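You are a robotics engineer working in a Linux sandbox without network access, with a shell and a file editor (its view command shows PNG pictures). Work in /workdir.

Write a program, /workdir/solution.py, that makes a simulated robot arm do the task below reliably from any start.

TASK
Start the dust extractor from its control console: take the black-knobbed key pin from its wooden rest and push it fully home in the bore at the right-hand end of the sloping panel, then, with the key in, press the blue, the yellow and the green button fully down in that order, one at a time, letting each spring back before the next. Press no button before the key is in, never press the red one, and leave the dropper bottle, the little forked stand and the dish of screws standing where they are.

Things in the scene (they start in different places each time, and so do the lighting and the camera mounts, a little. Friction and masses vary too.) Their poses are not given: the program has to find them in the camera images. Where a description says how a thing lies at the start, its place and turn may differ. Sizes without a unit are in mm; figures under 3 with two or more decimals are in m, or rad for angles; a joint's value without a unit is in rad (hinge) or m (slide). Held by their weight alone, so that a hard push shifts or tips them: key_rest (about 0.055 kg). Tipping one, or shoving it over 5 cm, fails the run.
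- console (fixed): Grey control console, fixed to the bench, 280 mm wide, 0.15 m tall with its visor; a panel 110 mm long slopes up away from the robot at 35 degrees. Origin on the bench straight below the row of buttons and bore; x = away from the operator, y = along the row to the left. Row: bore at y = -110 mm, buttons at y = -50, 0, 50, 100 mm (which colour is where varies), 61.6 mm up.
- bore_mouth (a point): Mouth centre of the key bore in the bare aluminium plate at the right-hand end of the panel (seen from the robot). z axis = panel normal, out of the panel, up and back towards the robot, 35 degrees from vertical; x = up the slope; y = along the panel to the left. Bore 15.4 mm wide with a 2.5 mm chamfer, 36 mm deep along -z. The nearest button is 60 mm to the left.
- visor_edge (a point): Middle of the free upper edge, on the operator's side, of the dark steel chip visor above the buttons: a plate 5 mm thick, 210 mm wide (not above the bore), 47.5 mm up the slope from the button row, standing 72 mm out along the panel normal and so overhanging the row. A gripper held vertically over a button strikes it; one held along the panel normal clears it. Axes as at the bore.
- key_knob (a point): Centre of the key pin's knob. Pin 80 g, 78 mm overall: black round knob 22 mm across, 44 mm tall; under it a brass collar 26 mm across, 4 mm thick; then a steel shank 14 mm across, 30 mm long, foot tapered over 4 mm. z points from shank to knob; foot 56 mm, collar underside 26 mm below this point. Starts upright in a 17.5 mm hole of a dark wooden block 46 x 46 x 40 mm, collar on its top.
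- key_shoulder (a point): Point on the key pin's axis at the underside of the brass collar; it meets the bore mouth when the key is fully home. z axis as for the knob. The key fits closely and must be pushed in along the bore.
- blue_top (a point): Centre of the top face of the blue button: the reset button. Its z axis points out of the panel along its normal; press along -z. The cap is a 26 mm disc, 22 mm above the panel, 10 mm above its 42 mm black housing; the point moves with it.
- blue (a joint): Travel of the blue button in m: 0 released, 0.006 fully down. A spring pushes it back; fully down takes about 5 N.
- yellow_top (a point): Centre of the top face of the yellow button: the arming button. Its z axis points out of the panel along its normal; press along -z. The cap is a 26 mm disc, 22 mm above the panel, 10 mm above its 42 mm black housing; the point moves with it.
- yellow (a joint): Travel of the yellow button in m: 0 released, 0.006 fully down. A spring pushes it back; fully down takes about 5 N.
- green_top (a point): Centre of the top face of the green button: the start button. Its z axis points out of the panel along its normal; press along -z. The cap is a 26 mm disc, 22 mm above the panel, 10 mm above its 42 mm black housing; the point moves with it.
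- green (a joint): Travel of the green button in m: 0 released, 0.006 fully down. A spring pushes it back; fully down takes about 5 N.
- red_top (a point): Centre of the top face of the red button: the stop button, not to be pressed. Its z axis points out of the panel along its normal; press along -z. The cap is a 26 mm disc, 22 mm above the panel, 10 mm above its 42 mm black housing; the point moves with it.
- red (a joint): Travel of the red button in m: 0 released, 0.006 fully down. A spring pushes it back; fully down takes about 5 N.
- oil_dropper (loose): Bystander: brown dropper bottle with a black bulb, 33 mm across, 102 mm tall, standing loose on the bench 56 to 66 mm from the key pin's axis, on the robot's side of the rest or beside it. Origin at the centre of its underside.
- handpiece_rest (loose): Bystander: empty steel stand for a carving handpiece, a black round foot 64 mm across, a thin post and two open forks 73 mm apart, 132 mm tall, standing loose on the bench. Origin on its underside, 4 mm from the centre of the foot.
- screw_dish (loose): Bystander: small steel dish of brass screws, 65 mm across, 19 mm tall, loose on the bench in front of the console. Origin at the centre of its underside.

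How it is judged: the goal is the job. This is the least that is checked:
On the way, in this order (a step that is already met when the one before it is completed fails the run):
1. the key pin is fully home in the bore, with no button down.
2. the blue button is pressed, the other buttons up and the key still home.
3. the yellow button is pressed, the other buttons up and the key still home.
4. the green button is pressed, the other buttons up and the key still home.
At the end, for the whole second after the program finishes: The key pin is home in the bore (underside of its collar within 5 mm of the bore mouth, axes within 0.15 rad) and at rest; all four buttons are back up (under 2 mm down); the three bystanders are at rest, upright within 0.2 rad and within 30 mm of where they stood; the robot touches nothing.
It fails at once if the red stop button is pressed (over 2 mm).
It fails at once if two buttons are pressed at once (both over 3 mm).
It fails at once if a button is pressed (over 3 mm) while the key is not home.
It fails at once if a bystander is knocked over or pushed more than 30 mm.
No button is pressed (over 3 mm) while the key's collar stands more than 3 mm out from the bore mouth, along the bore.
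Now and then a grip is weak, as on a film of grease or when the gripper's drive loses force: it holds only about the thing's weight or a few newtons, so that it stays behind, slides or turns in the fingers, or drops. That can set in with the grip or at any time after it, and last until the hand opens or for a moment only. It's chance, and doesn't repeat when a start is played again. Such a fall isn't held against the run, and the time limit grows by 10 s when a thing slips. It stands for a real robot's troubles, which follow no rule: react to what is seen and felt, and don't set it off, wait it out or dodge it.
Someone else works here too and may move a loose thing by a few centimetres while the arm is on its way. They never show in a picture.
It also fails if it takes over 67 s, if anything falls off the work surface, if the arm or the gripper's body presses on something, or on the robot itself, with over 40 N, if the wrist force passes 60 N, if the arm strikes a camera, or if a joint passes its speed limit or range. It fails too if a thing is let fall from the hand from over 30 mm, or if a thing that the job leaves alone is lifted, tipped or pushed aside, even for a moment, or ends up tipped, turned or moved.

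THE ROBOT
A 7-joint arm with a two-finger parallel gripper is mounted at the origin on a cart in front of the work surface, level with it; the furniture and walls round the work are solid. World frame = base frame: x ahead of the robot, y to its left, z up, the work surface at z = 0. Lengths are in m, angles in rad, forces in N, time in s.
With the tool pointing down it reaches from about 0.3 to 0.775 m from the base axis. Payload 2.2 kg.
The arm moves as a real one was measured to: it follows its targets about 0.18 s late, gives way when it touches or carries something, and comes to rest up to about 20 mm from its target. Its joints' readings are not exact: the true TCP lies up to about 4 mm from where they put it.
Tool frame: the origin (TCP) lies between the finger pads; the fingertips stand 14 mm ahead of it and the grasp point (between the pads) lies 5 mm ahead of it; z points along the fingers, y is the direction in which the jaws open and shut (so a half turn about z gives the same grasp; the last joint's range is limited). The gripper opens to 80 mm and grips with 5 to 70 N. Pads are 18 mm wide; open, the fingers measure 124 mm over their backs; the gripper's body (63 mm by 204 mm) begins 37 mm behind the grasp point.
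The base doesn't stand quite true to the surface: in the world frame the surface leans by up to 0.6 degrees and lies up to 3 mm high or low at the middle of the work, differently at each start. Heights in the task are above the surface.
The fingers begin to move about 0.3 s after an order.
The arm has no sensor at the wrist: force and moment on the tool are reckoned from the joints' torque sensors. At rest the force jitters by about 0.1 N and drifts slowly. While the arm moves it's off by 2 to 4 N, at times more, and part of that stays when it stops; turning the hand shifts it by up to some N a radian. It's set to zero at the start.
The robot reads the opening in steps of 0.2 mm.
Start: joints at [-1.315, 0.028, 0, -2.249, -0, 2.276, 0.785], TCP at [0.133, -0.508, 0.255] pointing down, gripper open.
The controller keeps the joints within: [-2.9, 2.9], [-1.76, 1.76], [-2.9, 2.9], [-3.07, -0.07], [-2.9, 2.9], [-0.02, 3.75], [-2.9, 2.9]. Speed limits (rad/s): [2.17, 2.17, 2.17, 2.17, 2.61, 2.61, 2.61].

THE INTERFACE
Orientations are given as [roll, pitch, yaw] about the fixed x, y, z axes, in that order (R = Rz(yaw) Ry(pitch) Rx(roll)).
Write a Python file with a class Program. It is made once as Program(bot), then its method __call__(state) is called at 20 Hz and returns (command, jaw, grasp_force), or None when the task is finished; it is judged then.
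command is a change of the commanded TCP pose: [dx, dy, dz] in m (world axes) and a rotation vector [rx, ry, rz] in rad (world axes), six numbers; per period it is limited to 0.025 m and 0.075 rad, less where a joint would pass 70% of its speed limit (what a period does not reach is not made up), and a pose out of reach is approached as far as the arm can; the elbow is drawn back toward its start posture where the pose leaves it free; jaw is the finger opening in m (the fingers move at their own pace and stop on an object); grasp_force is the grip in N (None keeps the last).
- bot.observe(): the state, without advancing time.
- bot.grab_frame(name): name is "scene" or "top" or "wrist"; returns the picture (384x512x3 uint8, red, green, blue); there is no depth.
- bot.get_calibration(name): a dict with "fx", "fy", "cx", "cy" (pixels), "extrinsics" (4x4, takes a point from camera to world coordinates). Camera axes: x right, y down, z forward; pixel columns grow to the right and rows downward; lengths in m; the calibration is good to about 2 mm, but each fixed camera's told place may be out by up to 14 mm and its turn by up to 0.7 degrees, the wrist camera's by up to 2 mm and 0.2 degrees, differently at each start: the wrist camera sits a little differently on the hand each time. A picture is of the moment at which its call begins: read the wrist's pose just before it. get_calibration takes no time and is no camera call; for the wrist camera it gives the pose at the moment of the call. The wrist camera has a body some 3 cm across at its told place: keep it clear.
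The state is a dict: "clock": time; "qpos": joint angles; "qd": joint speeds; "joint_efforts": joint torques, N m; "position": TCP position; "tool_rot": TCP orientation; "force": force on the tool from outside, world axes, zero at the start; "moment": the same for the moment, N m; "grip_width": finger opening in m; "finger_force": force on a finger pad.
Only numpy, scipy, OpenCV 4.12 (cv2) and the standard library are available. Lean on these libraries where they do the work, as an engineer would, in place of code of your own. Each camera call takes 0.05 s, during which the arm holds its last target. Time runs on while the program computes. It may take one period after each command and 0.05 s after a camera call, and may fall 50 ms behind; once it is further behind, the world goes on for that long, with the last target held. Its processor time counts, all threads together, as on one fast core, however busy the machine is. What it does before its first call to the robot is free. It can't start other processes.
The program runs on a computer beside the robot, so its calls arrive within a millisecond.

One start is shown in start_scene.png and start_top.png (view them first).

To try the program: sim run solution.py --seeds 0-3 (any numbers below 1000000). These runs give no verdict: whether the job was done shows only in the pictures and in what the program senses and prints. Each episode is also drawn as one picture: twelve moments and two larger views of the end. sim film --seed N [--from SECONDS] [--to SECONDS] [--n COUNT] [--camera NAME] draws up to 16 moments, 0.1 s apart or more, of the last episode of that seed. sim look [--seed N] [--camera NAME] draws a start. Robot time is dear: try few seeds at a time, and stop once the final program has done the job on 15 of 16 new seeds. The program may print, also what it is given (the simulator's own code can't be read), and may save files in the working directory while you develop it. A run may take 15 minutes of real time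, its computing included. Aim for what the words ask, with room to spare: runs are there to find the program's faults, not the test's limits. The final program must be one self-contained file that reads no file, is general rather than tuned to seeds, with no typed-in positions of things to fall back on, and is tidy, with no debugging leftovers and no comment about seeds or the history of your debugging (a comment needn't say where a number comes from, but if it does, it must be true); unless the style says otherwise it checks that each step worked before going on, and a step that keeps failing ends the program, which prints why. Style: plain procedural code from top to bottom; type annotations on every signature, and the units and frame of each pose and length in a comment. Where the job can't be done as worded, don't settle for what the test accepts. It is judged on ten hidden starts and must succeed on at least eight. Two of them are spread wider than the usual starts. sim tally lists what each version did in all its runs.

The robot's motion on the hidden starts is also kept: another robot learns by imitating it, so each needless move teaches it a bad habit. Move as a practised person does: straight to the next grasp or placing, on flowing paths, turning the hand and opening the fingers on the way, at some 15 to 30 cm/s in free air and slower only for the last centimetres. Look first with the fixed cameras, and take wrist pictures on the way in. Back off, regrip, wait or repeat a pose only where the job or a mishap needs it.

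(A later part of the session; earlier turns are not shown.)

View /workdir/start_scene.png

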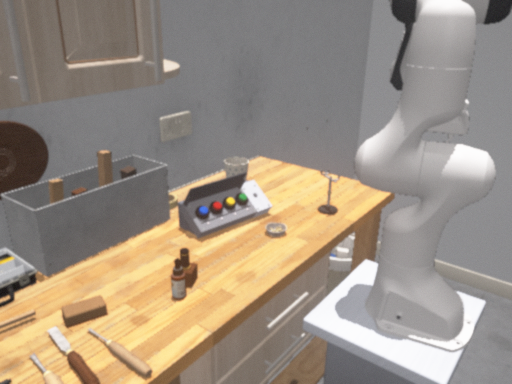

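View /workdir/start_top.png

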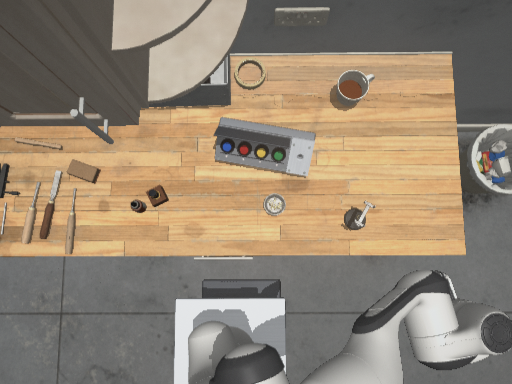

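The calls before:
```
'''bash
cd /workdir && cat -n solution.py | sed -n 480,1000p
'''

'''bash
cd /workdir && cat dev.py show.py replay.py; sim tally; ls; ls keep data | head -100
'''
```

```text
   480	    radius = np.hypot(*np.mgrid[-7:8, -7:8]) * cell
   481	    cap, housing = radius < 0.010, (radius > 0.015) & (radius < 0.021)
   482	    kernel = cap / cap.sum() - housing / housing.sum()
   483	    spots = [cv2.filter2D(np.maximum(tint, 0), -1, kernel) for tint in tints.values()]
   484	    best, slots, row = 0.0, None, None
   485	    for at_blue, at_green, order in itertools.product(
   486	            peaks(spots[0], 3), peaks(spots[2], 3), itertools.permutations(SLOTS_Y)):
   487	        along = (at_green - at_blue) / (order[2] - order[0])
   488	        if along[1] <= 0 or abs(np.linalg.norm(along) * cell - 1) > 0.12:
   489	            continue
   490	        places = (at_blue + np.outer(np.subtract(order, order[0]), along)).round()
   491	        found = [cv2.minMaxLoc(cv2.getRectSubPix(spot, (5, 5), place.tolist()))
   492	                 for spot, place in zip(spots, places)]
   493	        strengths = [peak[1] for peak in found]
   494	        if min(strengths) > 8 and sum(strengths) > best:
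   495	            best, slots, row = sum(strengths), order, places + [peak[3] for peak in found] - 2
   496	    if slots is None:
   497	        raise TaskFailed("no row of four coloured buttons in the top picture")
   498	    along, middle = np.polyfit(slots, corner[:2] + row * cell, 1)
   499	    yaw = bearing(along) - np.pi / 2
   500	    origin = middle + CAP_TOP * np.sin(SLOPE) * np.array([np.cos(yaw), np.sin(yaw)])
   501	    return np.r_[origin, 0, yaw], dict(zip(tints, slots))
   502	
   503	
   504	def find_dropper(view: View, rest: Array) -> tuple[float, Array]:
   505	    """Correlation and world place (m) of the dropper beside the rest (m, world)."""
   506	    for score, place in match(view, DROPPER, rest, 0.11, 6):
   507	        if 0.038 < np.linalg.norm(place - rest) < 0.11:
   508	            return score, place
   509	    return 0.0, rest
   510	
   511	
   512	def find_stand(view: View, place: Array, reach: float) -> Array | None:
   513	    """Pose of the stand within reach (m) of place (m, world) in a top picture, if it is seen."""
   514	    best, pose = 0.67, None
   515	    for _, guess in match(view, STAND[:2], place, reach, 5):
   516	        score, foot, yaw = match_turned(view, STAND, guess, 0.008, np.arange(12) * np.pi / 12)
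   517	        if score > best:
   518	            best, pose = score, shift(foot) @ turn(Z * yaw)
   519	    return pose
   520	
   521	
   522	def survey(arm: Arm) -> Scene:
   523	    """Find everything roughly in the top picture."""
   524	    view = look(arm, "top")
   525	    middle, reach = 0.45 * X, 0.5  # m, world: the bench within the arm's reach
   526	    console, slots = find_console(view)
   527	    best, found = 0.0, None
   528	    for _, guess in match(view, posed(FULL_REST, turn(Z * 0.4)), middle, reach, 8):
   529	        score, rest, yaw = match_turned(view, FULL_REST, guess, 0.01, REST_YAWS)
   530	        if score > 0.5:
   531	            beside, dropper = find_dropper(view, rest)
   532	            if beside > 0 and score + 0.5 * beside > best:
   533	                best, found = score + 0.5 * beside, (rest, yaw, dropper)
   534	    if found is None:
   535	        raise TaskFailed("no key on its rest in the top picture")
   536	    rest, yaw, dropper = found
   537	    return Scene(console, console.copy(), slots, BORE_Y * Y, rest, yaw, dropper,
   538	                 find_stand(view, middle, reach), shift(rest + Z * REST_TOP),
   539	                 grip(GRASP_HEIGHT, GRASP_LEAN))
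   540	
   541	
   542	def cap_outline(view: View, console: Array, y: float) -> tuple[Array, float]:
   543	    """Expected centroid (px) and area (px^2) of the cap at y (m, panel frame)."""
   544	    points = apply(panel_pose(console), drum(CAP_RADIUS, HOUSING_TOP, CAP_TOP) + Y * y)
   545	    moments = cv2.moments(cv2.convexHull(project(view, points).astype(np.float32)))
   546	    return np.array([moments["m10"], moments["m01"]]) / max(moments["m00"], 1e-9), moments["m00"]
   547	
   548	
   549	def find_cap(view: View, scene: Scene, colour: str) -> Array | None:
   550	    """Centroid (px) of a cap, if all of it shows in a wrist picture."""
   551	    centre, area = cap_outline(view, scene.console, scene.slots[colour])
   552	    radius = np.sqrt(area / np.pi)
   553	    low, high = np.maximum([centre - 4 * radius, centre + 4 * radius], 0).astype(int)
   554	    window = view.image[low[1]:high[1], low[0]:high[0]]
   555	    if min(window.shape[:2]) < 8:
   556	        return None
   557	    hue, saturation, value = cv2.split(
   558	        cv2.cvtColor(cv2.GaussianBlur(window, (3, 3), 0), cv2.COLOR_RGB2HSV))
   559	    in_hue = np.abs((2.0 * hue - HUES[colour] + 180) % 360 - 180) < 22
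   560	    chroma = saturation / 255 * value * in_hue
   561	    mask = (chroma > 0.3 * np.percentile(chroma, 98)) & (saturation > 110)
   562	    _, _, stats, centroids = cv2.connectedComponentsWithStats(mask.astype(np.uint8))
   563	    for (left, top, width, height, size), centroid in zip(stats[1:], centroids[1:]):
   564	        whole = min(left, top, mask.shape[1] - left - width, mask.shape[0] - top - height) > 0
   565	        if whole and 0.8 < size / area < 1.25 and size > 0.68 * width * height:
   566	            return centroid + low
   567	    return None
   568	
   569	
   570	def console_misfit(console: Array, prior: Array, view: View, caps: dict[float, Array]) -> Array:
   571	    """Weighted errors of a console against the caps' centroids (px, by slot) and a prior one."""
   572	    pixels = [cap_outline(view, console, y)[0] - pixel for y, pixel in caps.items()]
   573	    return np.r_[np.ravel(pixels) / 0.5, (console - prior) / [0.01, 0.01, 0.003, 0.01]]
   574	
   575	
   576	def track_console(view: View, scene: Scene) -> bool:
   577	    """Refine the console from the caps in a wrist picture; whether enough of them were seen."""
   578	    caps = {y: pixel for colour, y in scene.slots.items()
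   579	            if (pixel := find_cap(view, scene, colour)) is not None}
   580	    if len(caps) < 2:
   581	        return False
   582	    fit = least_squares(console_misfit, scene.console, args=(scene.console, view, caps),
   583	                        diff_step=0.003, max_nfev=4)
   584	    if np.abs(fit.fun[:-4]).max() > 6:
   585	        return False
   586	    scene.console = fit.x
   587	    return True
   588	
   589	
   590	def find_hole(view: View, mouth: Array, rims: list[Array]) -> Array | None:
   591	    """Centre (m, frame of the guessed mouth pose) of a hole with these rims, if it is seen."""
   592	    if not in_sight(view, mouth[:3, 3], 30):
   593	        return None
   594	    slopes = gradients(view.image[..., 0])
   595	    trials = np.mgrid[-20:21, -20:21, 0:1].reshape(3, -1).T * 0.0003
   596	    scores = np.zeros(len(trials))
   597	    for rim in rims:
   598	        pixels = project(view, apply(mouth, rim + trials[:, None]))
   599	        tangents = np.roll(pixels[0], 1, axis=0) - np.roll(pixels[0], -1, axis=0)
   600	        tangents /= np.linalg.norm(tangents, axis=1, keepdims=True)
   601	        found = sample(slopes, pixels)
   602	        along = np.abs((found * tangents).sum(axis=2))
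   603	        square = np.abs(found[..., 0] * tangents[:, 1] - found[..., 1] * tangents[:, 0])
   604	        scores += ((square - along) / (np.hypot(square, along) + 5)).mean(axis=1) / len(rims)
   605	    return trials[scores.argmax()] if scores.max() > 0.2 else None
   606	
   607	
   608	def track_socket(view: View, scene: Scene, socket: str) -> bool:
   609	    """Refine the empty "bore" or "rest" from a wrist picture; whether its hole was seen."""
   610	    if socket == "bore":
   611	        track_console(view, scene)
   612	        centre = find_hole(view, panel_pose(scene.console) @ shift(BORE_Y * Y),
   613	                           [ring(0.0102, 0), ring(0.0077, -0.0025)])
   614	        if centre is not None:
   615	            scene.bore = BORE_Y * Y + centre
   616	        return centre is not None
   617	    score, place = match(view, posed(BLOCK, turn(Z * scene.rest_yaw)), scene.rest, 0.04)[0]
   618	    if score < 0.6:
   619	        place = scene.rest
   620	    centre = find_hole(view, shift(place + Z * REST_TOP), [ring(0.00875, 0)])
   621	    if centre is not None:
   622	        scene.rest = place + centre
   623	    return centre is not None
   624	
   625	
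   626	def knob_edges() -> Array:
   627	    """Points (m, key frame, x towards the camera) on the black knob's edges, then just past them."""
   628	    radius = KNOB_RADIUS - 0.00015
   629	    angles = np.linspace(-1.3, 1.3, 13)
   630	    arc = np.column_stack([np.cos(angles), np.sin(angles), 0 * angles])
   631	    side = np.outer([0.007, 0.010, 0.013, 0.016, 0.043, 0.046], Z)
   632	    footwards = arc - 1.5 * Z
   633	    edges = [(arc * radius + Z * COLLAR_TOP, footwards),
   634	             (arc * (radius + 0.00035) + Z * BAND[0], -footwards),
   635	             (arc * radius + Z * BAND[1], footwards),
   636	             (Z * KNOB_TOP - arc[::2] * radius, -footwards[::2]),
   637	             (side + Y * radius, Y), (side - Y * radius, -Y)]
   638	    pairs = [(points, points + 1e-4 * outwards) for points, outwards in edges]
   639	    return KNOB_SCALE * np.concatenate(pairs, axis=1).reshape(-1, 3)
   640	
   641	
   642	def fit_key(view: View, key: Array, spans: ArrayLike, samples: int = 400) -> tuple[float, Array]:
   643	    """Edge contrast (up to 1) and pose of the key near a guessed pose, in a wrist picture.
   644	
   645	    spans: how far to search along the guess's x, y, z (m) and about its y at the grasp (rad).
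   646	    """
   647	    slopes = gradients(view.image[..., 0])
   648	    blurred = 2 * cv2.GaussianBlur(slopes, (0, 0), 1.6)
   649	    pivot = key @ shift(Z * GRASP_HEIGHT)
   650	    points, spans = knob_edges() - Z * GRASP_HEIGHT, np.array(spans)
   651	    local = view._replace(pose=np.linalg.inv(pivot) @ view.pose)
   652	    trials = SAMPLES[:samples] * spans
   653	    for image in [blurred] * 2 + [slopes] * 6:
   654	        axes = np.outer(np.sin(trials[:, 3]), X) + np.outer(np.cos(trials[:, 3]), Z)
   655	        sides = np.cross(axes, local.pose[:3, 3] - trials[:, :3])
   656	        sides /= np.linalg.norm(sides, axis=1, keepdims=True)
   657	        frames = np.stack([np.cross(sides, axes), sides, axes], axis=1)
   658	        on, past = np.split(project(local, points @ frames + trials[:, None, :3]), 2, axis=1)
   659	        normals = (past - on) / (np.linalg.norm(past - on, axis=2, keepdims=True) + 1e-9)
   660	        scores = np.tanh((sample(image, on) * normals).sum(axis=2) / 25).mean(axis=1)
   661	        elite = trials[np.argsort(-scores)[:12]]
   662	        spread = np.linalg.cholesky(np.cov(elite.T) + np.diag(0.01 * spans + 1e-7) ** 2)
   663	        trials = np.vstack([elite, elite[0] + 2.5 * SAMPLES[:120] @ spread.T]).clip(-spans, spans)
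   664	    pose = pivot @ shift(elite[0, :3]) @ turn(Y * elite[0, 3]) @ shift(-Z * GRASP_HEIGHT)
   665	    return float(scores.max()), pose
   666	
   667	
   668	def search_key(view: View, key: Array, spans: ArrayLike) -> tuple[float, Array]:
   669	    """As fit_key, for spans too wide for one pass."""
   670	    guesses = [key, fit_key(view, key, spans, len(SAMPLES))[1]]
   671	    fits = [fit_key(view, guess, [0.004, 0.003, 0.006, 0.06]) for guess in guesses]
   672	    return fits[int(fits[1][0] > fits[0][0] + 0.03)]
   673	
   674	
   675	def track_held(view: View, scene: Scene) -> bool:
   676	    """Refine the key's pose in the hand from a wrist picture; whether it was seen there."""
   677	    contrast, key = search_key(view, view.hand @ scene.held, [0.005, 0.001, 0.016, 0.4])
   678	    if contrast > 0.4:
   679	        scene.held = np.linalg.inv(view.hand) @ key
   680	    return contrast > 0.4
   681	
   682	
   683	def track_upright(view: View, scene: Scene) -> bool:
   684	    """Refine the key in its rest, and the dropper, from a wrist picture; whether it was seen."""
   685	    spans = [0.005, 0.005, 0.003, 0]
   686	    rest = scene.rest * [1, 1, 0]
   687	    contrast, key = fit_key(view, shift(rest + Z * REST_TOP), spans)
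   688	    if contrast < 0.6:
   689	        place = match(view, posed(FULL_REST, turn(Z * scene.rest_yaw)), rest, 0.08)[0][1]
   690	        other, moved_key = fit_key(view, shift(place + Z * REST_TOP), spans)
   691	        if other > contrast:
   692	            contrast, key = other, moved_key
   693	    if contrast < 0.45:
   694	        return False
   695	    scene.key, rest = key, key[:3, 3] - Z * REST_TOP
   696	    score, dropper = find_dropper(view, rest)
   697	    if score > 0.55:
   698	        scene.dropper = dropper
   699	    scene.rest = rest
   700	    return True
   701	
   702	
   703	def track_lying(view: View, scene: Scene, place: Array, reach: float) -> bool:
   704	    """Find the key on its side within reach (m) of place (m, world); whether it was seen."""
   705	    shape = posed(KEY, lying_pose(np.zeros(3), 0))
   706	    headings = np.arange(16) * np.pi / 8
   707	    guesses = [(*guess, heading) for heading in headings
   708	               for guess in match(view, posed(shape, turn(Z * heading)), place, reach, 2)]
   709	    best = 0.42
   710	    for index in np.argsort([-guess[0] for guess in guesses])[:8 if reach > 0.1 else 1]:
   711	        _, guess, heading = guesses[index]
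   712	        _, guess, heading = match_turned(view, shape, guess, 0.01, heading + np.linspace(-0.3, 0.3, 5))
   713	        contrast, key = fit_key(view, lying_pose(guess, heading), [0.005, 0.003, 0.006, 0.15], 1500)
   714	        if contrast > best:
   715	            best, scene.key = contrast, key
   716	    return best > 0.42
   717	
   718	
   719	def key_out_of_bore(view: View, scene: Scene) -> float:
   720	    """How far (m) a loose key's collar stands out from the bore's mouth; inf if it is not there."""
   721	    mouth = socket_pose(scene, "bore")
   722	    sagged = mouth @ shift(-0.002 * X) @ turn(-Y * 0.07)
   723	    contrast, key = search_key(view, sagged, [0.002, 0.002, 0.026, 0.08])
   724	    return offsets(key, mouth, mouth[:3, 2])[0] if contrast > 0.42 else np.inf
   725	
   726	
   727	# ---------------------------------------------------------------- room for the hand
   728	
   729	def obstacles(scene: Scene, key_home: bool = False) -> Array:
   730	    """Balls (x, y, z, radius in m, world) that outline what the hand must keep clear of."""
   731	    panel = panel_pose(scene.console)
   732	    groups = [(apply(panel, grid([0.0475], np.linspace(-0.08, 0.13, 22), [0.036, 0.07])), 0.003),
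   733	              (apply(panel, grid([-0.055, 0, 0.055], np.linspace(-0.14, 0.14, 15), [0])), 0.003),
   734	              (scene.dropper + np.outer([0.02, 0.05], Z), 0.02),
   735	              (scene.dropper + np.outer([0.072, 0.093], Z), 0.014)]
   736	    if scene.stand is not None:
   737	        stand = shift(scene.console[:3] - scene.top_console[:3]) @ scene.stand
< truncated lines 259-267 >
...ingers at opening (m), to the balls."""
   747	    # m, hand frame: centres and half sizes of the body, the fingers and the camera
   748	    centres = np.array([[0, 0, -0.082], [0, 0, -0.009], [0.058, -0.0175, -0.079]])
   749	    halves = np.array([[0.032, 0.102, 0.05], [0.011, opening / 2 + 0.022, 0.023],
   750	                       [0.03, 0.017, 0.017]])
   751	    excess = np.abs(apply(np.linalg.inv(hand), balls[:, :3])[:, None] - centres) - halves
   752	    distances = np.linalg.norm(np.maximum(excess, 0), axis=2) + np.minimum(excess.max(axis=2), 0)
   753	    return float((distances - balls[:, 3:]).min())
   754	
   755	
   756	def roomiest(hands: list[Array], costs: ArrayLike, balls: Array, opening: float) -> int:
   757	    """Index of the hand pose of least cost (rad of turning) among those with room enough."""
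   758	    room = np.minimum([clearance(hand, balls, opening) for hand in hands], 0.009)
   759	    return int(np.argmax(room - 0.003 * np.abs(costs)))
   760	
   761	
   762	def choose_roll(scene: Scene, socket: str, held: Array, liked: float) -> float:
   763	    """Roll (rad) of the hand about a socket's axis that leaves it room; held: hand frame."""
   764	    key = socket_pose(scene, socket)
   765	    reachable = (np.linspace(-0.2, 1.0, 13) if socket == "bore"
   766	                 else bearing(key[:3, 3]) + np.linspace(-1.9, 1.9, 39))
   767	    rolls = np.r_[np.clip(liked, reachable[0], reachable[-1]), reachable]
   768	    hands = [holding_pose(key, roll, held) for roll in rolls]
   769	    opening = JAW_NARROW if socket == "bore" else JAW_OPEN
   770	    return float(rolls[roomiest(hands, rolls - liked, obstacles(scene), opening)])
   771	
   772	
   773	def pressing_pose(scene: Scene, point: Array, attitude: Array) -> Array:
   774	    """Hand pose, fingertips at point (m) and turned off the normal by attitude (rad); panel frame."""
   775	    return (panel_pose(scene.console) @ shift(point) @ turn(attitude) @ turn(X * np.pi)
   776	            @ shift(-Z * FINGERTIP))
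   777	
   778	
   779	def choose_attitude(scene: Scene, point: Array) -> Array:
   780	    """Attitude (as in pressing_pose) that leaves the hand room at point (m, panel frame)."""
   781	    attitudes = grid([0, 0.1, -0.1, 0.2, -0.2], [0.03, -0.03, 0.09], [0, 0.12, -0.12, 0.24, -0.24])
   782	    hands = [pressing_pose(scene, point, attitude) for attitude in attitudes]
   783	    costs = np.linalg.norm(attitudes - attitudes[0], axis=1)
   784	    return attitudes[roomiest(hands, costs, obstacles(scene, point[1] > -0.08), JAW_SHUT)]
   785	
   786	
   787	# ---------------------------------------------------------------- the key
   788	
   789	def take_key(arm: Arm, scene: Scene, seen: bool) -> Steps:
   790	    """Swing over to the rest, watching it on the way in, and close on the knob.
   791	
   792	    seen: whether the wrist camera has found the key already.
   793	    """
   794	    arm.jaw, scene.held = JAW_OPEN, grip(GRASP_HEIGHT, GRASP_LEAN)
   795	    roll = choose_roll(scene, "rest", scene.held, bearing(arm.aim[:3, 0]) if seen else scene.console[3])
   796	    swing = bearing(scene.rest) - bearing(arm.aim[:3, 3])
   797	    if abs(swing) > 1.2:  # go round the arm's own base
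   798	        via = moved(arm.aim, 0.55 * twist_to(arm.aim, holding_pose(scene.key, roll, scene.held)))
   799	        via[:3, 3] = apply(turn(Z * (bearing(scene.rest) - 0.45 * swing)), [0.41, 0, 0.23])
   800	        yield from glide(arm, via, FAST, 0.12)
   801	    deadline = now(arm) + 8
   802	    while True:
   803	        grasp = holding_pose(scene.key, roll, scene.held)
   804	        ahead = twist_to(heading_for(arm), grasp)[:3]
   805	        if seen and -ahead[2] < 0.04 and np.hypot(*ahead[:2]) < 0.007:
   806	            break
   807	        check_time(arm, deadline, "the key" if seen else "a view of the key in its rest")
   808	        yield home_in(arm, shift(Z * (0.045 if seen else 0.11)) @ grasp, Z, 0.006, GENTLE)
   809	        if look_due(arm) and np.hypot(*ahead[:2]) < 0.18:
   810	            seen = track_upright(look(arm, "wrist"), scene) or seen
   811	            roll = choose_roll(scene, "rest", scene.held, roll)
   812	    if (yield from descend(arm, grasp)):
   813	        yield from close_jaw(arm, grasp, JAW_SHUT)
   814	
   815	
   816	def descend(arm: Arm, grasp: Array) -> Steps:
   817	    """Lower the open fingers round the knob to a hand pose; False if they land on something."""
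   818	    unloaded = arm.state["force"][2]
   819	    while length(twist_to(arm.aim, grasp)) > 0.002:
   820	        if arm.state["force"][2] - unloaded > 9:
   821	            yield ease_off(arm, Z)
   822	            return False
   823	        yield steer(arm, grasp, GENTLE, Z)
   824	    return True
   825	
   826	
   827	def pick_up_key(arm: Arm, scene: Scene) -> Steps:
   828	    """Take a fallen key loosely by its knob, swing it upright about its foot and grip it."""
   829	    arm.jaw, tilt = JAW_NARROW, 0.25  # rad, of the hand towards the knob's end
   830	    grips = [grip(PIVOT_HEIGHT, side * (np.pi / 2 - tilt)) for side in (1, -1)]
   831	    rolls = [np.pi / 2, -np.pi / 2]
   832	    hands = [holding_pose(scene.key, roll, held) for roll, held in zip(rolls, grips)]
   833	    radial = turn(-Z * bearing(scene.key[:3, 3]))
   834	    turns = np.abs([bearing((radial @ hand)[:3, 0]) for hand in hands])
   835	    block = np.c_[scene.rest + grid([-0.012, 0.012], [-0.012, 0.012], [0.025]), np.full(4, 0.018)]
   836	    side = roomiest(hands, np.where(turns > 1.95, 1e3, turns), np.r_[obstacles(scene), block], JAW_NARROW)
   837	    deadline = now(arm) + 10
   838	    while True:
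   839	        grasp = holding_pose(scene.key, rolls[side], grips[side])
   840	        out, aside = offsets(heading_for(arm), grasp, Z)
   841	        if out < 0.03 and aside < 0.005:
   842	            break
   843	        check_time(arm, deadline, "the fallen key")
   844	        yield home_in(arm, shift(Z * (0.14 if aside > 0.02 else 0.035)) @ grasp, Z, 0.004, GENTLE)
   845	        if look_due(arm) and aside < 0.05:
   846	            contrast, key = search_key(look(arm, "wrist"), scene.key, [0.015, 0.002, 0.01, 0.25])
   847	            if contrast > 0.42:
   848	                scene.key = lying_pose(key[:3, 3] * [1, 1, 0], bearing(key[:3, 2]))
   849	    if not (yield from descend(arm, grasp)):
   850	        return
   851	    yield from close_jaw(arm, grasp, 2 * KNOB_RADIUS - 1e-4)
   852	    if not holds_key(arm):
   853	        return
   854	    knobwards, arm_length = scene.key[:3, 2], PIVOT_HEIGHT + SHANK
   855	    for rise in np.r_[np.zeros(8), np.linspace(0, np.pi / 2 - tilt, 40), np.full(8, np.pi / 2 - tilt)]:
   856	        arm.jaw += 6e-6 * np.clip(arm.state["finger_force"] - PIVOT_FORCE, -1, 1)
   857	        up = (arm_length - COLLAR_RADIUS + 0.001) * np.sin(rise)
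   858	        yield steer(arm, shift(knobwards * arm_length * (np.cos(rise) - 1) + Z * up) @ grasp, GENTLE)
   859	    yield from close_jaw(arm, arm.aim, JAW_SHUT)
   860	    scene.held = grip(PIVOT_HEIGHT, 0.2 * (1, -1)[side])
   861	
   862	
   863	def fit_for_bore(held: Array) -> bool:
   864	    """Whether the key sits in the hand (held: hand frame) so that it can be put into the bore."""
   865	    offset, _, height = apply(np.linalg.inv(held), Z * GRASP_POINT)
   866	    lean = np.arctan2(-held[0, 2], -held[2, 2])
   867	    return bool(-0.12 < lean < 0.42 and 0.018 < height < 0.047 and abs(offset) < 0.009)
   868	
   869	
   870	def lift_key(arm: Arm, scene: Scene, from_rest: bool) -> Steps:
   871	    """Lift the key to carrying height; False if the grip fails on the way out of the rest."""
   872	    lifted = shift(Z * (CARRY_HEIGHT - (arm.pose @ scene.held)[2, 3])) @ arm.aim
   873	    arm.last_look, deadline = -np.inf, now(arm) + 5
   874	    while holds_key(arm) and lifted[2, 3] - arm.aim[2, 3] > (0.055 if from_rest else 0.03):
   875	        check_time(arm, deadline, "carrying height")
   876	        if from_rest and arm.state["finger_force"] < 0.5 * GRIP_FORCE:
   877	            return False
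   878	        yield steer(arm, lifted, BRISK if arm.pose[2, 3] < 0.1 else FAST)
   879	        if look_due(arm):
   880	            track_held(look(arm, "wrist"), scene)
   881	    return holds_key(arm)
   882	
   883	
   884	def carry_key(arm: Arm, scene: Scene, socket: str) -> Steps:
   885	    """Carry the key to above the "bore" or the "rest"; False if it slips out of use on the way."""
   886	    mouth = socket_pose(scene, socket)
   887	    if socket == "bore":  # tilt part way, in the arm's own plane, so that the wrist need not flip
   888	        above = apply(mouth, Z * 0.125)
   889	        key = shift(above) @ turn(Z * bearing(above)) @ turn(-Y * 0.45)
   890	        roll = 0.0
   891	    else:
   892	        key = shift(scene.rest + Z * CARRY_HEIGHT)
   893	        roll = choose_roll(scene, socket, scene.held, bearing(arm.aim[:3, 0]))
   894	    deadline = now(arm) + 8
   895	    while length(twist_to(arm.aim, via := holding_pose(key, roll, scene.held))) > 0.05:
   896	        check_time(arm, deadline, f"above the {socket}")
   897	        if not holds_key(arm) or (socket == "bore" and not fit_for_bore(scene.held)):
   898	            return False
   899	        yield steer(arm, via, FAST)
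   900	        if look_due(arm):
   901	            view = look(arm, "wrist")
   902	            track_held(view, scene)
   903	            track_console(view, scene)
   904	    return True
   905	
   906	
   907	def feed_key(arm: Arm, scene: Scene, socket: str) -> Steps:
   908	    """Push the held key into the "bore" or the "rest" and let go; False if it slips out of use."""
   909	    roll = BORE_ROLL if socket == "bore" else bearing(arm.aim[:3, 0])
   910	    for nudge in 0.002 * np.array([0 * X, 0 * X, -X, -Y, X, Y]):  # m, socket's frame
   911	        deadline = now(arm) + 8
   912	        while True:
   913	            if not holds_key(arm) or (socket == "bore" and not fit_for_bore(scene.held)):
   914	                return False
   915	            home = socket_pose(scene, socket) @ shift(nudge)
   916	            axis = home[:3, 2]
   917	            seat = holding_pose(home, roll, scene.held)
   918	            entry = shift(axis * SHANK) @ seat
   919	            out, aside = offsets(arm.pose, entry, axis)
   920	            if out < 0.005 and aside < 0.01:
   921	                break
   922	            check_time(arm, deadline, f"the mouth of the {socket}")
   923	            yield home_in(arm, entry, axis, 0.0015, SLOW)
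   924	            if look_due(arm) and out > 0.012:
   925	                view = look(arm, "wrist")
   926	                track_held(view, scene)
   927	                if out > 0.02:
   928	                    track_socket(view, scene, socket)
   929	                    roll = choose_roll(scene, socket, scene.held, roll)
   930	        yield from push(arm, seat, axis, SEAT_FORCE if socket == "bore" else REST_FORCE)
   931	        track_held(look(arm, "wrist"), scene)
   932	        if offsets(arm.pose @ scene.held, home, axis)[0] < SHANK - 0.01:
   933	            yield from let_go(arm, axis)
   934	            return True
   935	        print(f"The key caught on the mouth of the {socket}; trying again.")
   936	        yield ease_off(arm, axis)
   937	        yield from glide(arm, shift(axis * 0.035) @ arm.aim, GENTLE, 0.003)
   938	    raise TaskFailed(f"the key will not go into the {socket}")
   939	
   940	
   941	def put_back_key(arm: Arm, scene: Scene) -> Steps:
   942	    """Return a badly held key to its rest, to be gripped afresh."""
   943	    foot = apply(arm.pose @ scene.held, -Z * SHANK)
   944	    if np.hypot(*(foot - scene.rest)[:2]) > 0.015:
   945	        yield from glide(arm, shift(arm.aim[:3, 2] * min(0.0, foot[2] - 0.14)) @ arm.aim, BRISK, 0.02)
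   946	        yield from carry_key(arm, scene, "rest")
   947	    yield from feed_key(arm, scene, "rest")
   948	
   949	
   950	def relocate_key(arm: Arm, scene: Scene) -> Steps:
   951	    """Find the key after it has left the hand; returns "rest", "bore" or "bench"."""
   952	    arm.jaw, halt, deadline = JAW_OPEN, moved(arm.aim, 0.1 * arm.velocity), now(arm) + 2
   953	    while arm.state["grip_width"] < JAW_NARROW and now(arm) < deadline:
   954	        yield steer(arm, halt, GENTLE)
   955	    view = look(arm, "wrist")
   956	    if key_out_of_bore(view, scene) < SHANK:
   957	        return "bore"
   958	    if track_upright(view, scene):
   959	        return "rest"
   960	    yield from glide(arm, shift(arm.aim[:3, 2] * min(0.0, arm.aim[2, 3] - 0.18)) @ arm.aim, BRISK, 0.03)
   961	    here = bearing(arm.aim[:3, 3])
   962	    for direction in (here, here - 0.6, here + 0.6):
   963	        lookout = turn(Z * direction) @ shift([0.43, 0, 0.24]) @ turn(-Y * 0.2) @ turn(X * np.pi)
   964	        yield from glide(arm, lookout, FAST, 0.001)
   965	        for _ in range(2):  # a second look, in case it is still rolling
   966	            settled = now(arm) + 0.4
   967	            while now(arm) < settled:
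   968	                yield steer(arm, lookout, SLOW)
   969	            view = look(arm, "wrist")
   970	            if track_upright(view, scene):
   971	                return "rest"
   972	            if track_lying(view, scene, on_level(view, view.matrix[:2, 2], 0), 0.4):
   973	                return "bench"
   974	    raise TaskFailed("the key has fallen where it cannot be found")
   975	
   976	
   977	# ---------------------------------------------------------------- pressing
   978	
   979	def press(arm: Arm, scene: Scene, what: str, top: Array, travel: float, force: float) -> Steps:
   980	    """Press what stands at top (m, panel frame) down by travel (m) to its stop, and lift off."""
   981	    attitude = choose_attitude(scene, top - Z * travel)
   982	    for _ in range(TRIES):
   983	        deadline = now(arm) + 6
   984	        while True:
   985	            normal = panel_pose(scene.console)[:3, 2]
   986	            touch = pressing_pose(scene, top, attitude)
   987	            out, aside = offsets(arm.pose, touch, normal)
   988	            if out < 0.005 and aside < 0.008:
   989	                break
   990	            check_time(arm, deadline, what)
   991	            shut = arm.state["grip_width"] < 0.01
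   992	            yield home_in(arm, shift(normal * (0 if shut else 0.02)) @ touch, normal, 0.004, SLOW)
   993	            if look_due(arm) and out > 0.04:
   994	                track_console(look(arm, "wrist"), scene)
   995	        seat = shift(-normal * travel) @ touch
   996	        yield from push(arm, seat, normal, force)
   997	        short, aside = offsets(arm.pose, seat, normal)
   998	        yield ease_off(arm, normal)
   999	        while offsets(heading_for(arm), touch, normal)[0] < 0.01:
  1000	            check_time(arm, deadline + 4, f"clear of {what}")
```

```text
import sys;sys.path.insert(0,'/workdir')
import solution as S, pickle, numpy as np, traceback, builtins, os
np.set_printoptions(suppress=True)
class Program(S.Program):
    def __init__(s,bot):
        s.log=[];s.fr=[];s.txt=[];s.scene=None
        look=s.look0=S.look;survey=s.survey0=S.survey
        def lk(arm,cam):
            st=arm.bot.observe();v=look(arm,cam);s.fr.append(dict(cam=cam,state=st,pose=arm.pose.copy(),view=tuple(v),scene=None if s.scene is None else {k:(x.copy() if hasattr(x,'copy') else x) for k,x in vars(s.scene).items()}));return v
        def sv(arm):
            s.scene=survey(arm);s.name='%03.0f_%03.0f'%(s.scene.rest[0]*1e3,abs(s.scene.rest[1])*1e3);print('log',s.name);return s.scene
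        S.look=lk;S.survey=sv;s.name='none'
        super().__init__(bot)
    def tamper(s,st,c):return c
    def __call__(s,st):
        try:c=super().__call__(st)
        except Exception:traceback.print_exc(file=sys.stdout);c=None
        fn=[];g=s.steps
        while g is not None and g.gi_frame is not None:fn.append(g.gi_code.co_name);g=g.gi_yieldfrom
        if c is not None:c=s.tamper(st,c)
        s.log.append(dict(state=st,pose=s.arm.pose.copy(),aim=s.arm.aim.copy(),cmd=c,fn='/'.join(fn[1:])))
        if c is None:
            S.look=s.look0;S.survey=s.survey0
            pickle.dump((s.log,s.fr,vars(s.scene) if s.scene else None),open('/workdir/data/r_%s.pkl'%s.name,'wb'))
        return c
import pickle,sys,cv2,numpy as np,solution as S
np.set_printoptions(precision=1,suppress=True,linewidth=220)
log,fr,sc=pickle.load(open(f'data/r_{sys.argv[1]}.pkl','rb'))
t0,t1=float(sys.argv[2]),float(sys.argv[3]);st=int(sys.argv[4]) if len(sys.argv)>4 else 1
P=S.panel_pose(sc['console'])@S.shift(sc['bore']);Pi=np.linalg.inv(P)
if len(sys.argv)>5:Pi=np.eye(4)
for l in log[::st]:
    s=l['state']
    if t0<=s['clock']<=t1:print('%.2f'%s['clock'],S.carry(Pi,l['pose'][:3,3])*1e3,'aim',S.carry(Pi,l['aim'][:3,3])*1e3,'rot',np.degrees(S.twist_to(l['aim'],l['pose'])[3:]),'F',Pi[:3,:3]@s['force'],'w %.1f ff %.1f'%(s['grip_width']*1e3,s['finger_force']),s['qpos'],l['fn'])
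fs=[f for f in fr if t0<=f['state']['clock']<=t1];fs=[fs[int(i)] for i in np.linspace(0,len(fs)-1,min(12,len(fs)))]
ims=[]
for f in fs:
    im=(255*(f['view'][0][...,::-1]/255)**.75).astype(np.uint8).copy();cv2.putText(im,'%.2f'%f['state']['clock'],(5,20),0,.7,(0,0,255),2);ims.append(im)
while len(ims)%4:ims.append(ims[0]*0)
if ims:cv2.imwrite('pics/m.png',np.vstack([np.hstack(ims[k:k+4]) for k in range(0,len(ims),4)]))
from tops import *
import time,sys
class A:pass
look=S.look
for n,v,r in tops():
    S.look=lambda a,c:v;t=time.process_time();sc=S.survey(None);ts=time.process_time()-t
    if not(r and r[1]):print(n,sc.rest*1e3,sc.stand is not None,round(ts,2));continue
    log,fin=r;fr=[f for f in pickle.load(open(f'keep/r_{n}.pkl','rb'))[1] if f['cam']=='wrist'];o=[];tm=0;hs=[];bo=[]
    tt=np.array([l['state']['clock'] for l in log]);tp=min([l['state']['clock'] for l in log if 'push' in l['fn']]+[99]);home=[]
    for f in fr:
        v=S.View(*f['view']);t0=time.process_time();t=f['state']['clock']
        if f['scene']['held'][2,2]>0:o.append(int(S.track_upright(v,sc)));S.choose_roll(sc,'rest',sc.held,0)
        elif t<tp:
            ok=S.track_held(v,sc);h=sc.held;hs.append('%.0f'%np.degrees(np.arctan2(-h[0,2],-h[2,2])) if ok else 'X');bo.append(int(S.track_socket(v,sc,'bore')));rl=S.choose_roll(sc,'bore',sc.held,.15)
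        else:home.append(S.key_out_of_bore(v,sc)*1e3)
        tm=max(tm,time.process_time()-t0)
    print(n,o,(sc.key-fin['key'])[:3,3]*1e3,' '.join(hs),(sc.held-fin['held'])[:3,3]*1e3,''.join(map(str,bo)),(S.socket_pose(sc,'bore')[:3,3]-S.apply(S.panel_pose(fin['console']),fin['bore']))*1e3,'roll %.2f'%rl,np.array(home[:3]),'t %.3f'%tm,sc.stand is not None)
version 1, grab.py: 16 runs, on seeds 0-15; peak wrist force 0 N, highest fall 0 mm, largest shift of a thing to be left alone 0 mm
version 2, explore.py: 2 runs, on seeds 2,11; peak wrist force 2 N, highest fall 0 mm, largest shift of a thing to be left alone 0 mm
version 3, dev.py: 2 runs, on seeds 2,11; peak wrist force 21 N, highest fall 50 mm, largest shift of a thing to be left alone 7 mm
version 4, dev.py: 4 runs, on seeds 2,5,8,11; peak wrist force 24 N, highest fall 0 mm, largest shift of a thing to be left alone 2 mm
version 5, probe.py: 2 runs, on seeds 8,11; peak wrist force 41 N, highest fall 0 mm, largest shift of a thing to be left alone 2 mm
version 6, probe.py: 2 runs, on seeds 2,5; peak wrist force 16 N, highest fall 0 mm, largest shift of a thing to be left alone 1 mm
version 7, dev.py: 16 runs, on seeds 16-31; peak wrist force 26 N, highest fall 0 mm, largest shift of a thing to be left alone 4 mm
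version 8, probe.py: 2 runs, on seeds 18,25; peak wrist force 2 N, highest fall 1 mm, largest shift of a thing to be left alone 2 mm
The program as it stands hasn't run.
ba.py
ba2.py
ba3.py
ba4.py
data
dev.py
edit1.py
edit2.py
edit3.py
ex_show.py
explore.py
grab.py
idn.py
keep
kin.py
lib.py
m2.py
mock.py
mont.py
mplot.py
opt.py
out.txt
pics
plant.py
plant2.py
plot.py
probe.py
replay.py
show.py
solution.py
start_scene.png
start_top.png
t.py
t2.py
t3.py
tops.py
vis0.py
data:
ba_ex_0.399+r_399_170.pkl
ba_ex_0.485+r_485_300.pkl
ex_0.399.pkl
ex_0.485.pkl
plant.npy
plant2.npy
plant2a.npy
r_345_246.pkl
r_386_274.pkl
r_399_170.pkl
r_399_317.pkl
r_399_350.pkl
r_409_275.pkl
r_426_289.pkl
r_427_331.pkl
r_430_132.pkl
r_430_365.pkl
r_433_159.pkl
r_436_226.pkl
r_440_328.pkl
r_442_213.pkl
r_455_295.pkl
r_458_214.pkl
r_459_406.pkl
r_483_126.pkl
r_485_300.pkl
r_none.pkl
s0.pkl
s1.pkl
s10.pkl
s11.pkl
s12.pkl
s13.pkl
s14.pkl
s15.pkl
s2.pkl
s3.pkl
s4.pkl
s5.pkl
s6.pkl
s7.pkl
s8.pkl
s9.pkl
top17.pkl

keep:
r_345_246.pkl
r_386_274.pkl
r_399_170.pkl
r_399_317.pkl
r_399_350.pkl
r_409_275.pkl
r_426_289.pkl
r_427_331.pkl
r_430_132.pkl
r_430_365.pkl
r_433_159.pkl
r_436_226.pkl
r_440_328.pkl
r_442_213.pkl
r_455_295.pkl
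r_458_214.pkl
r_459_406.pkl
r_483_126.pkl
r_485_300.pkl
r_none.pkl
v1.py
```

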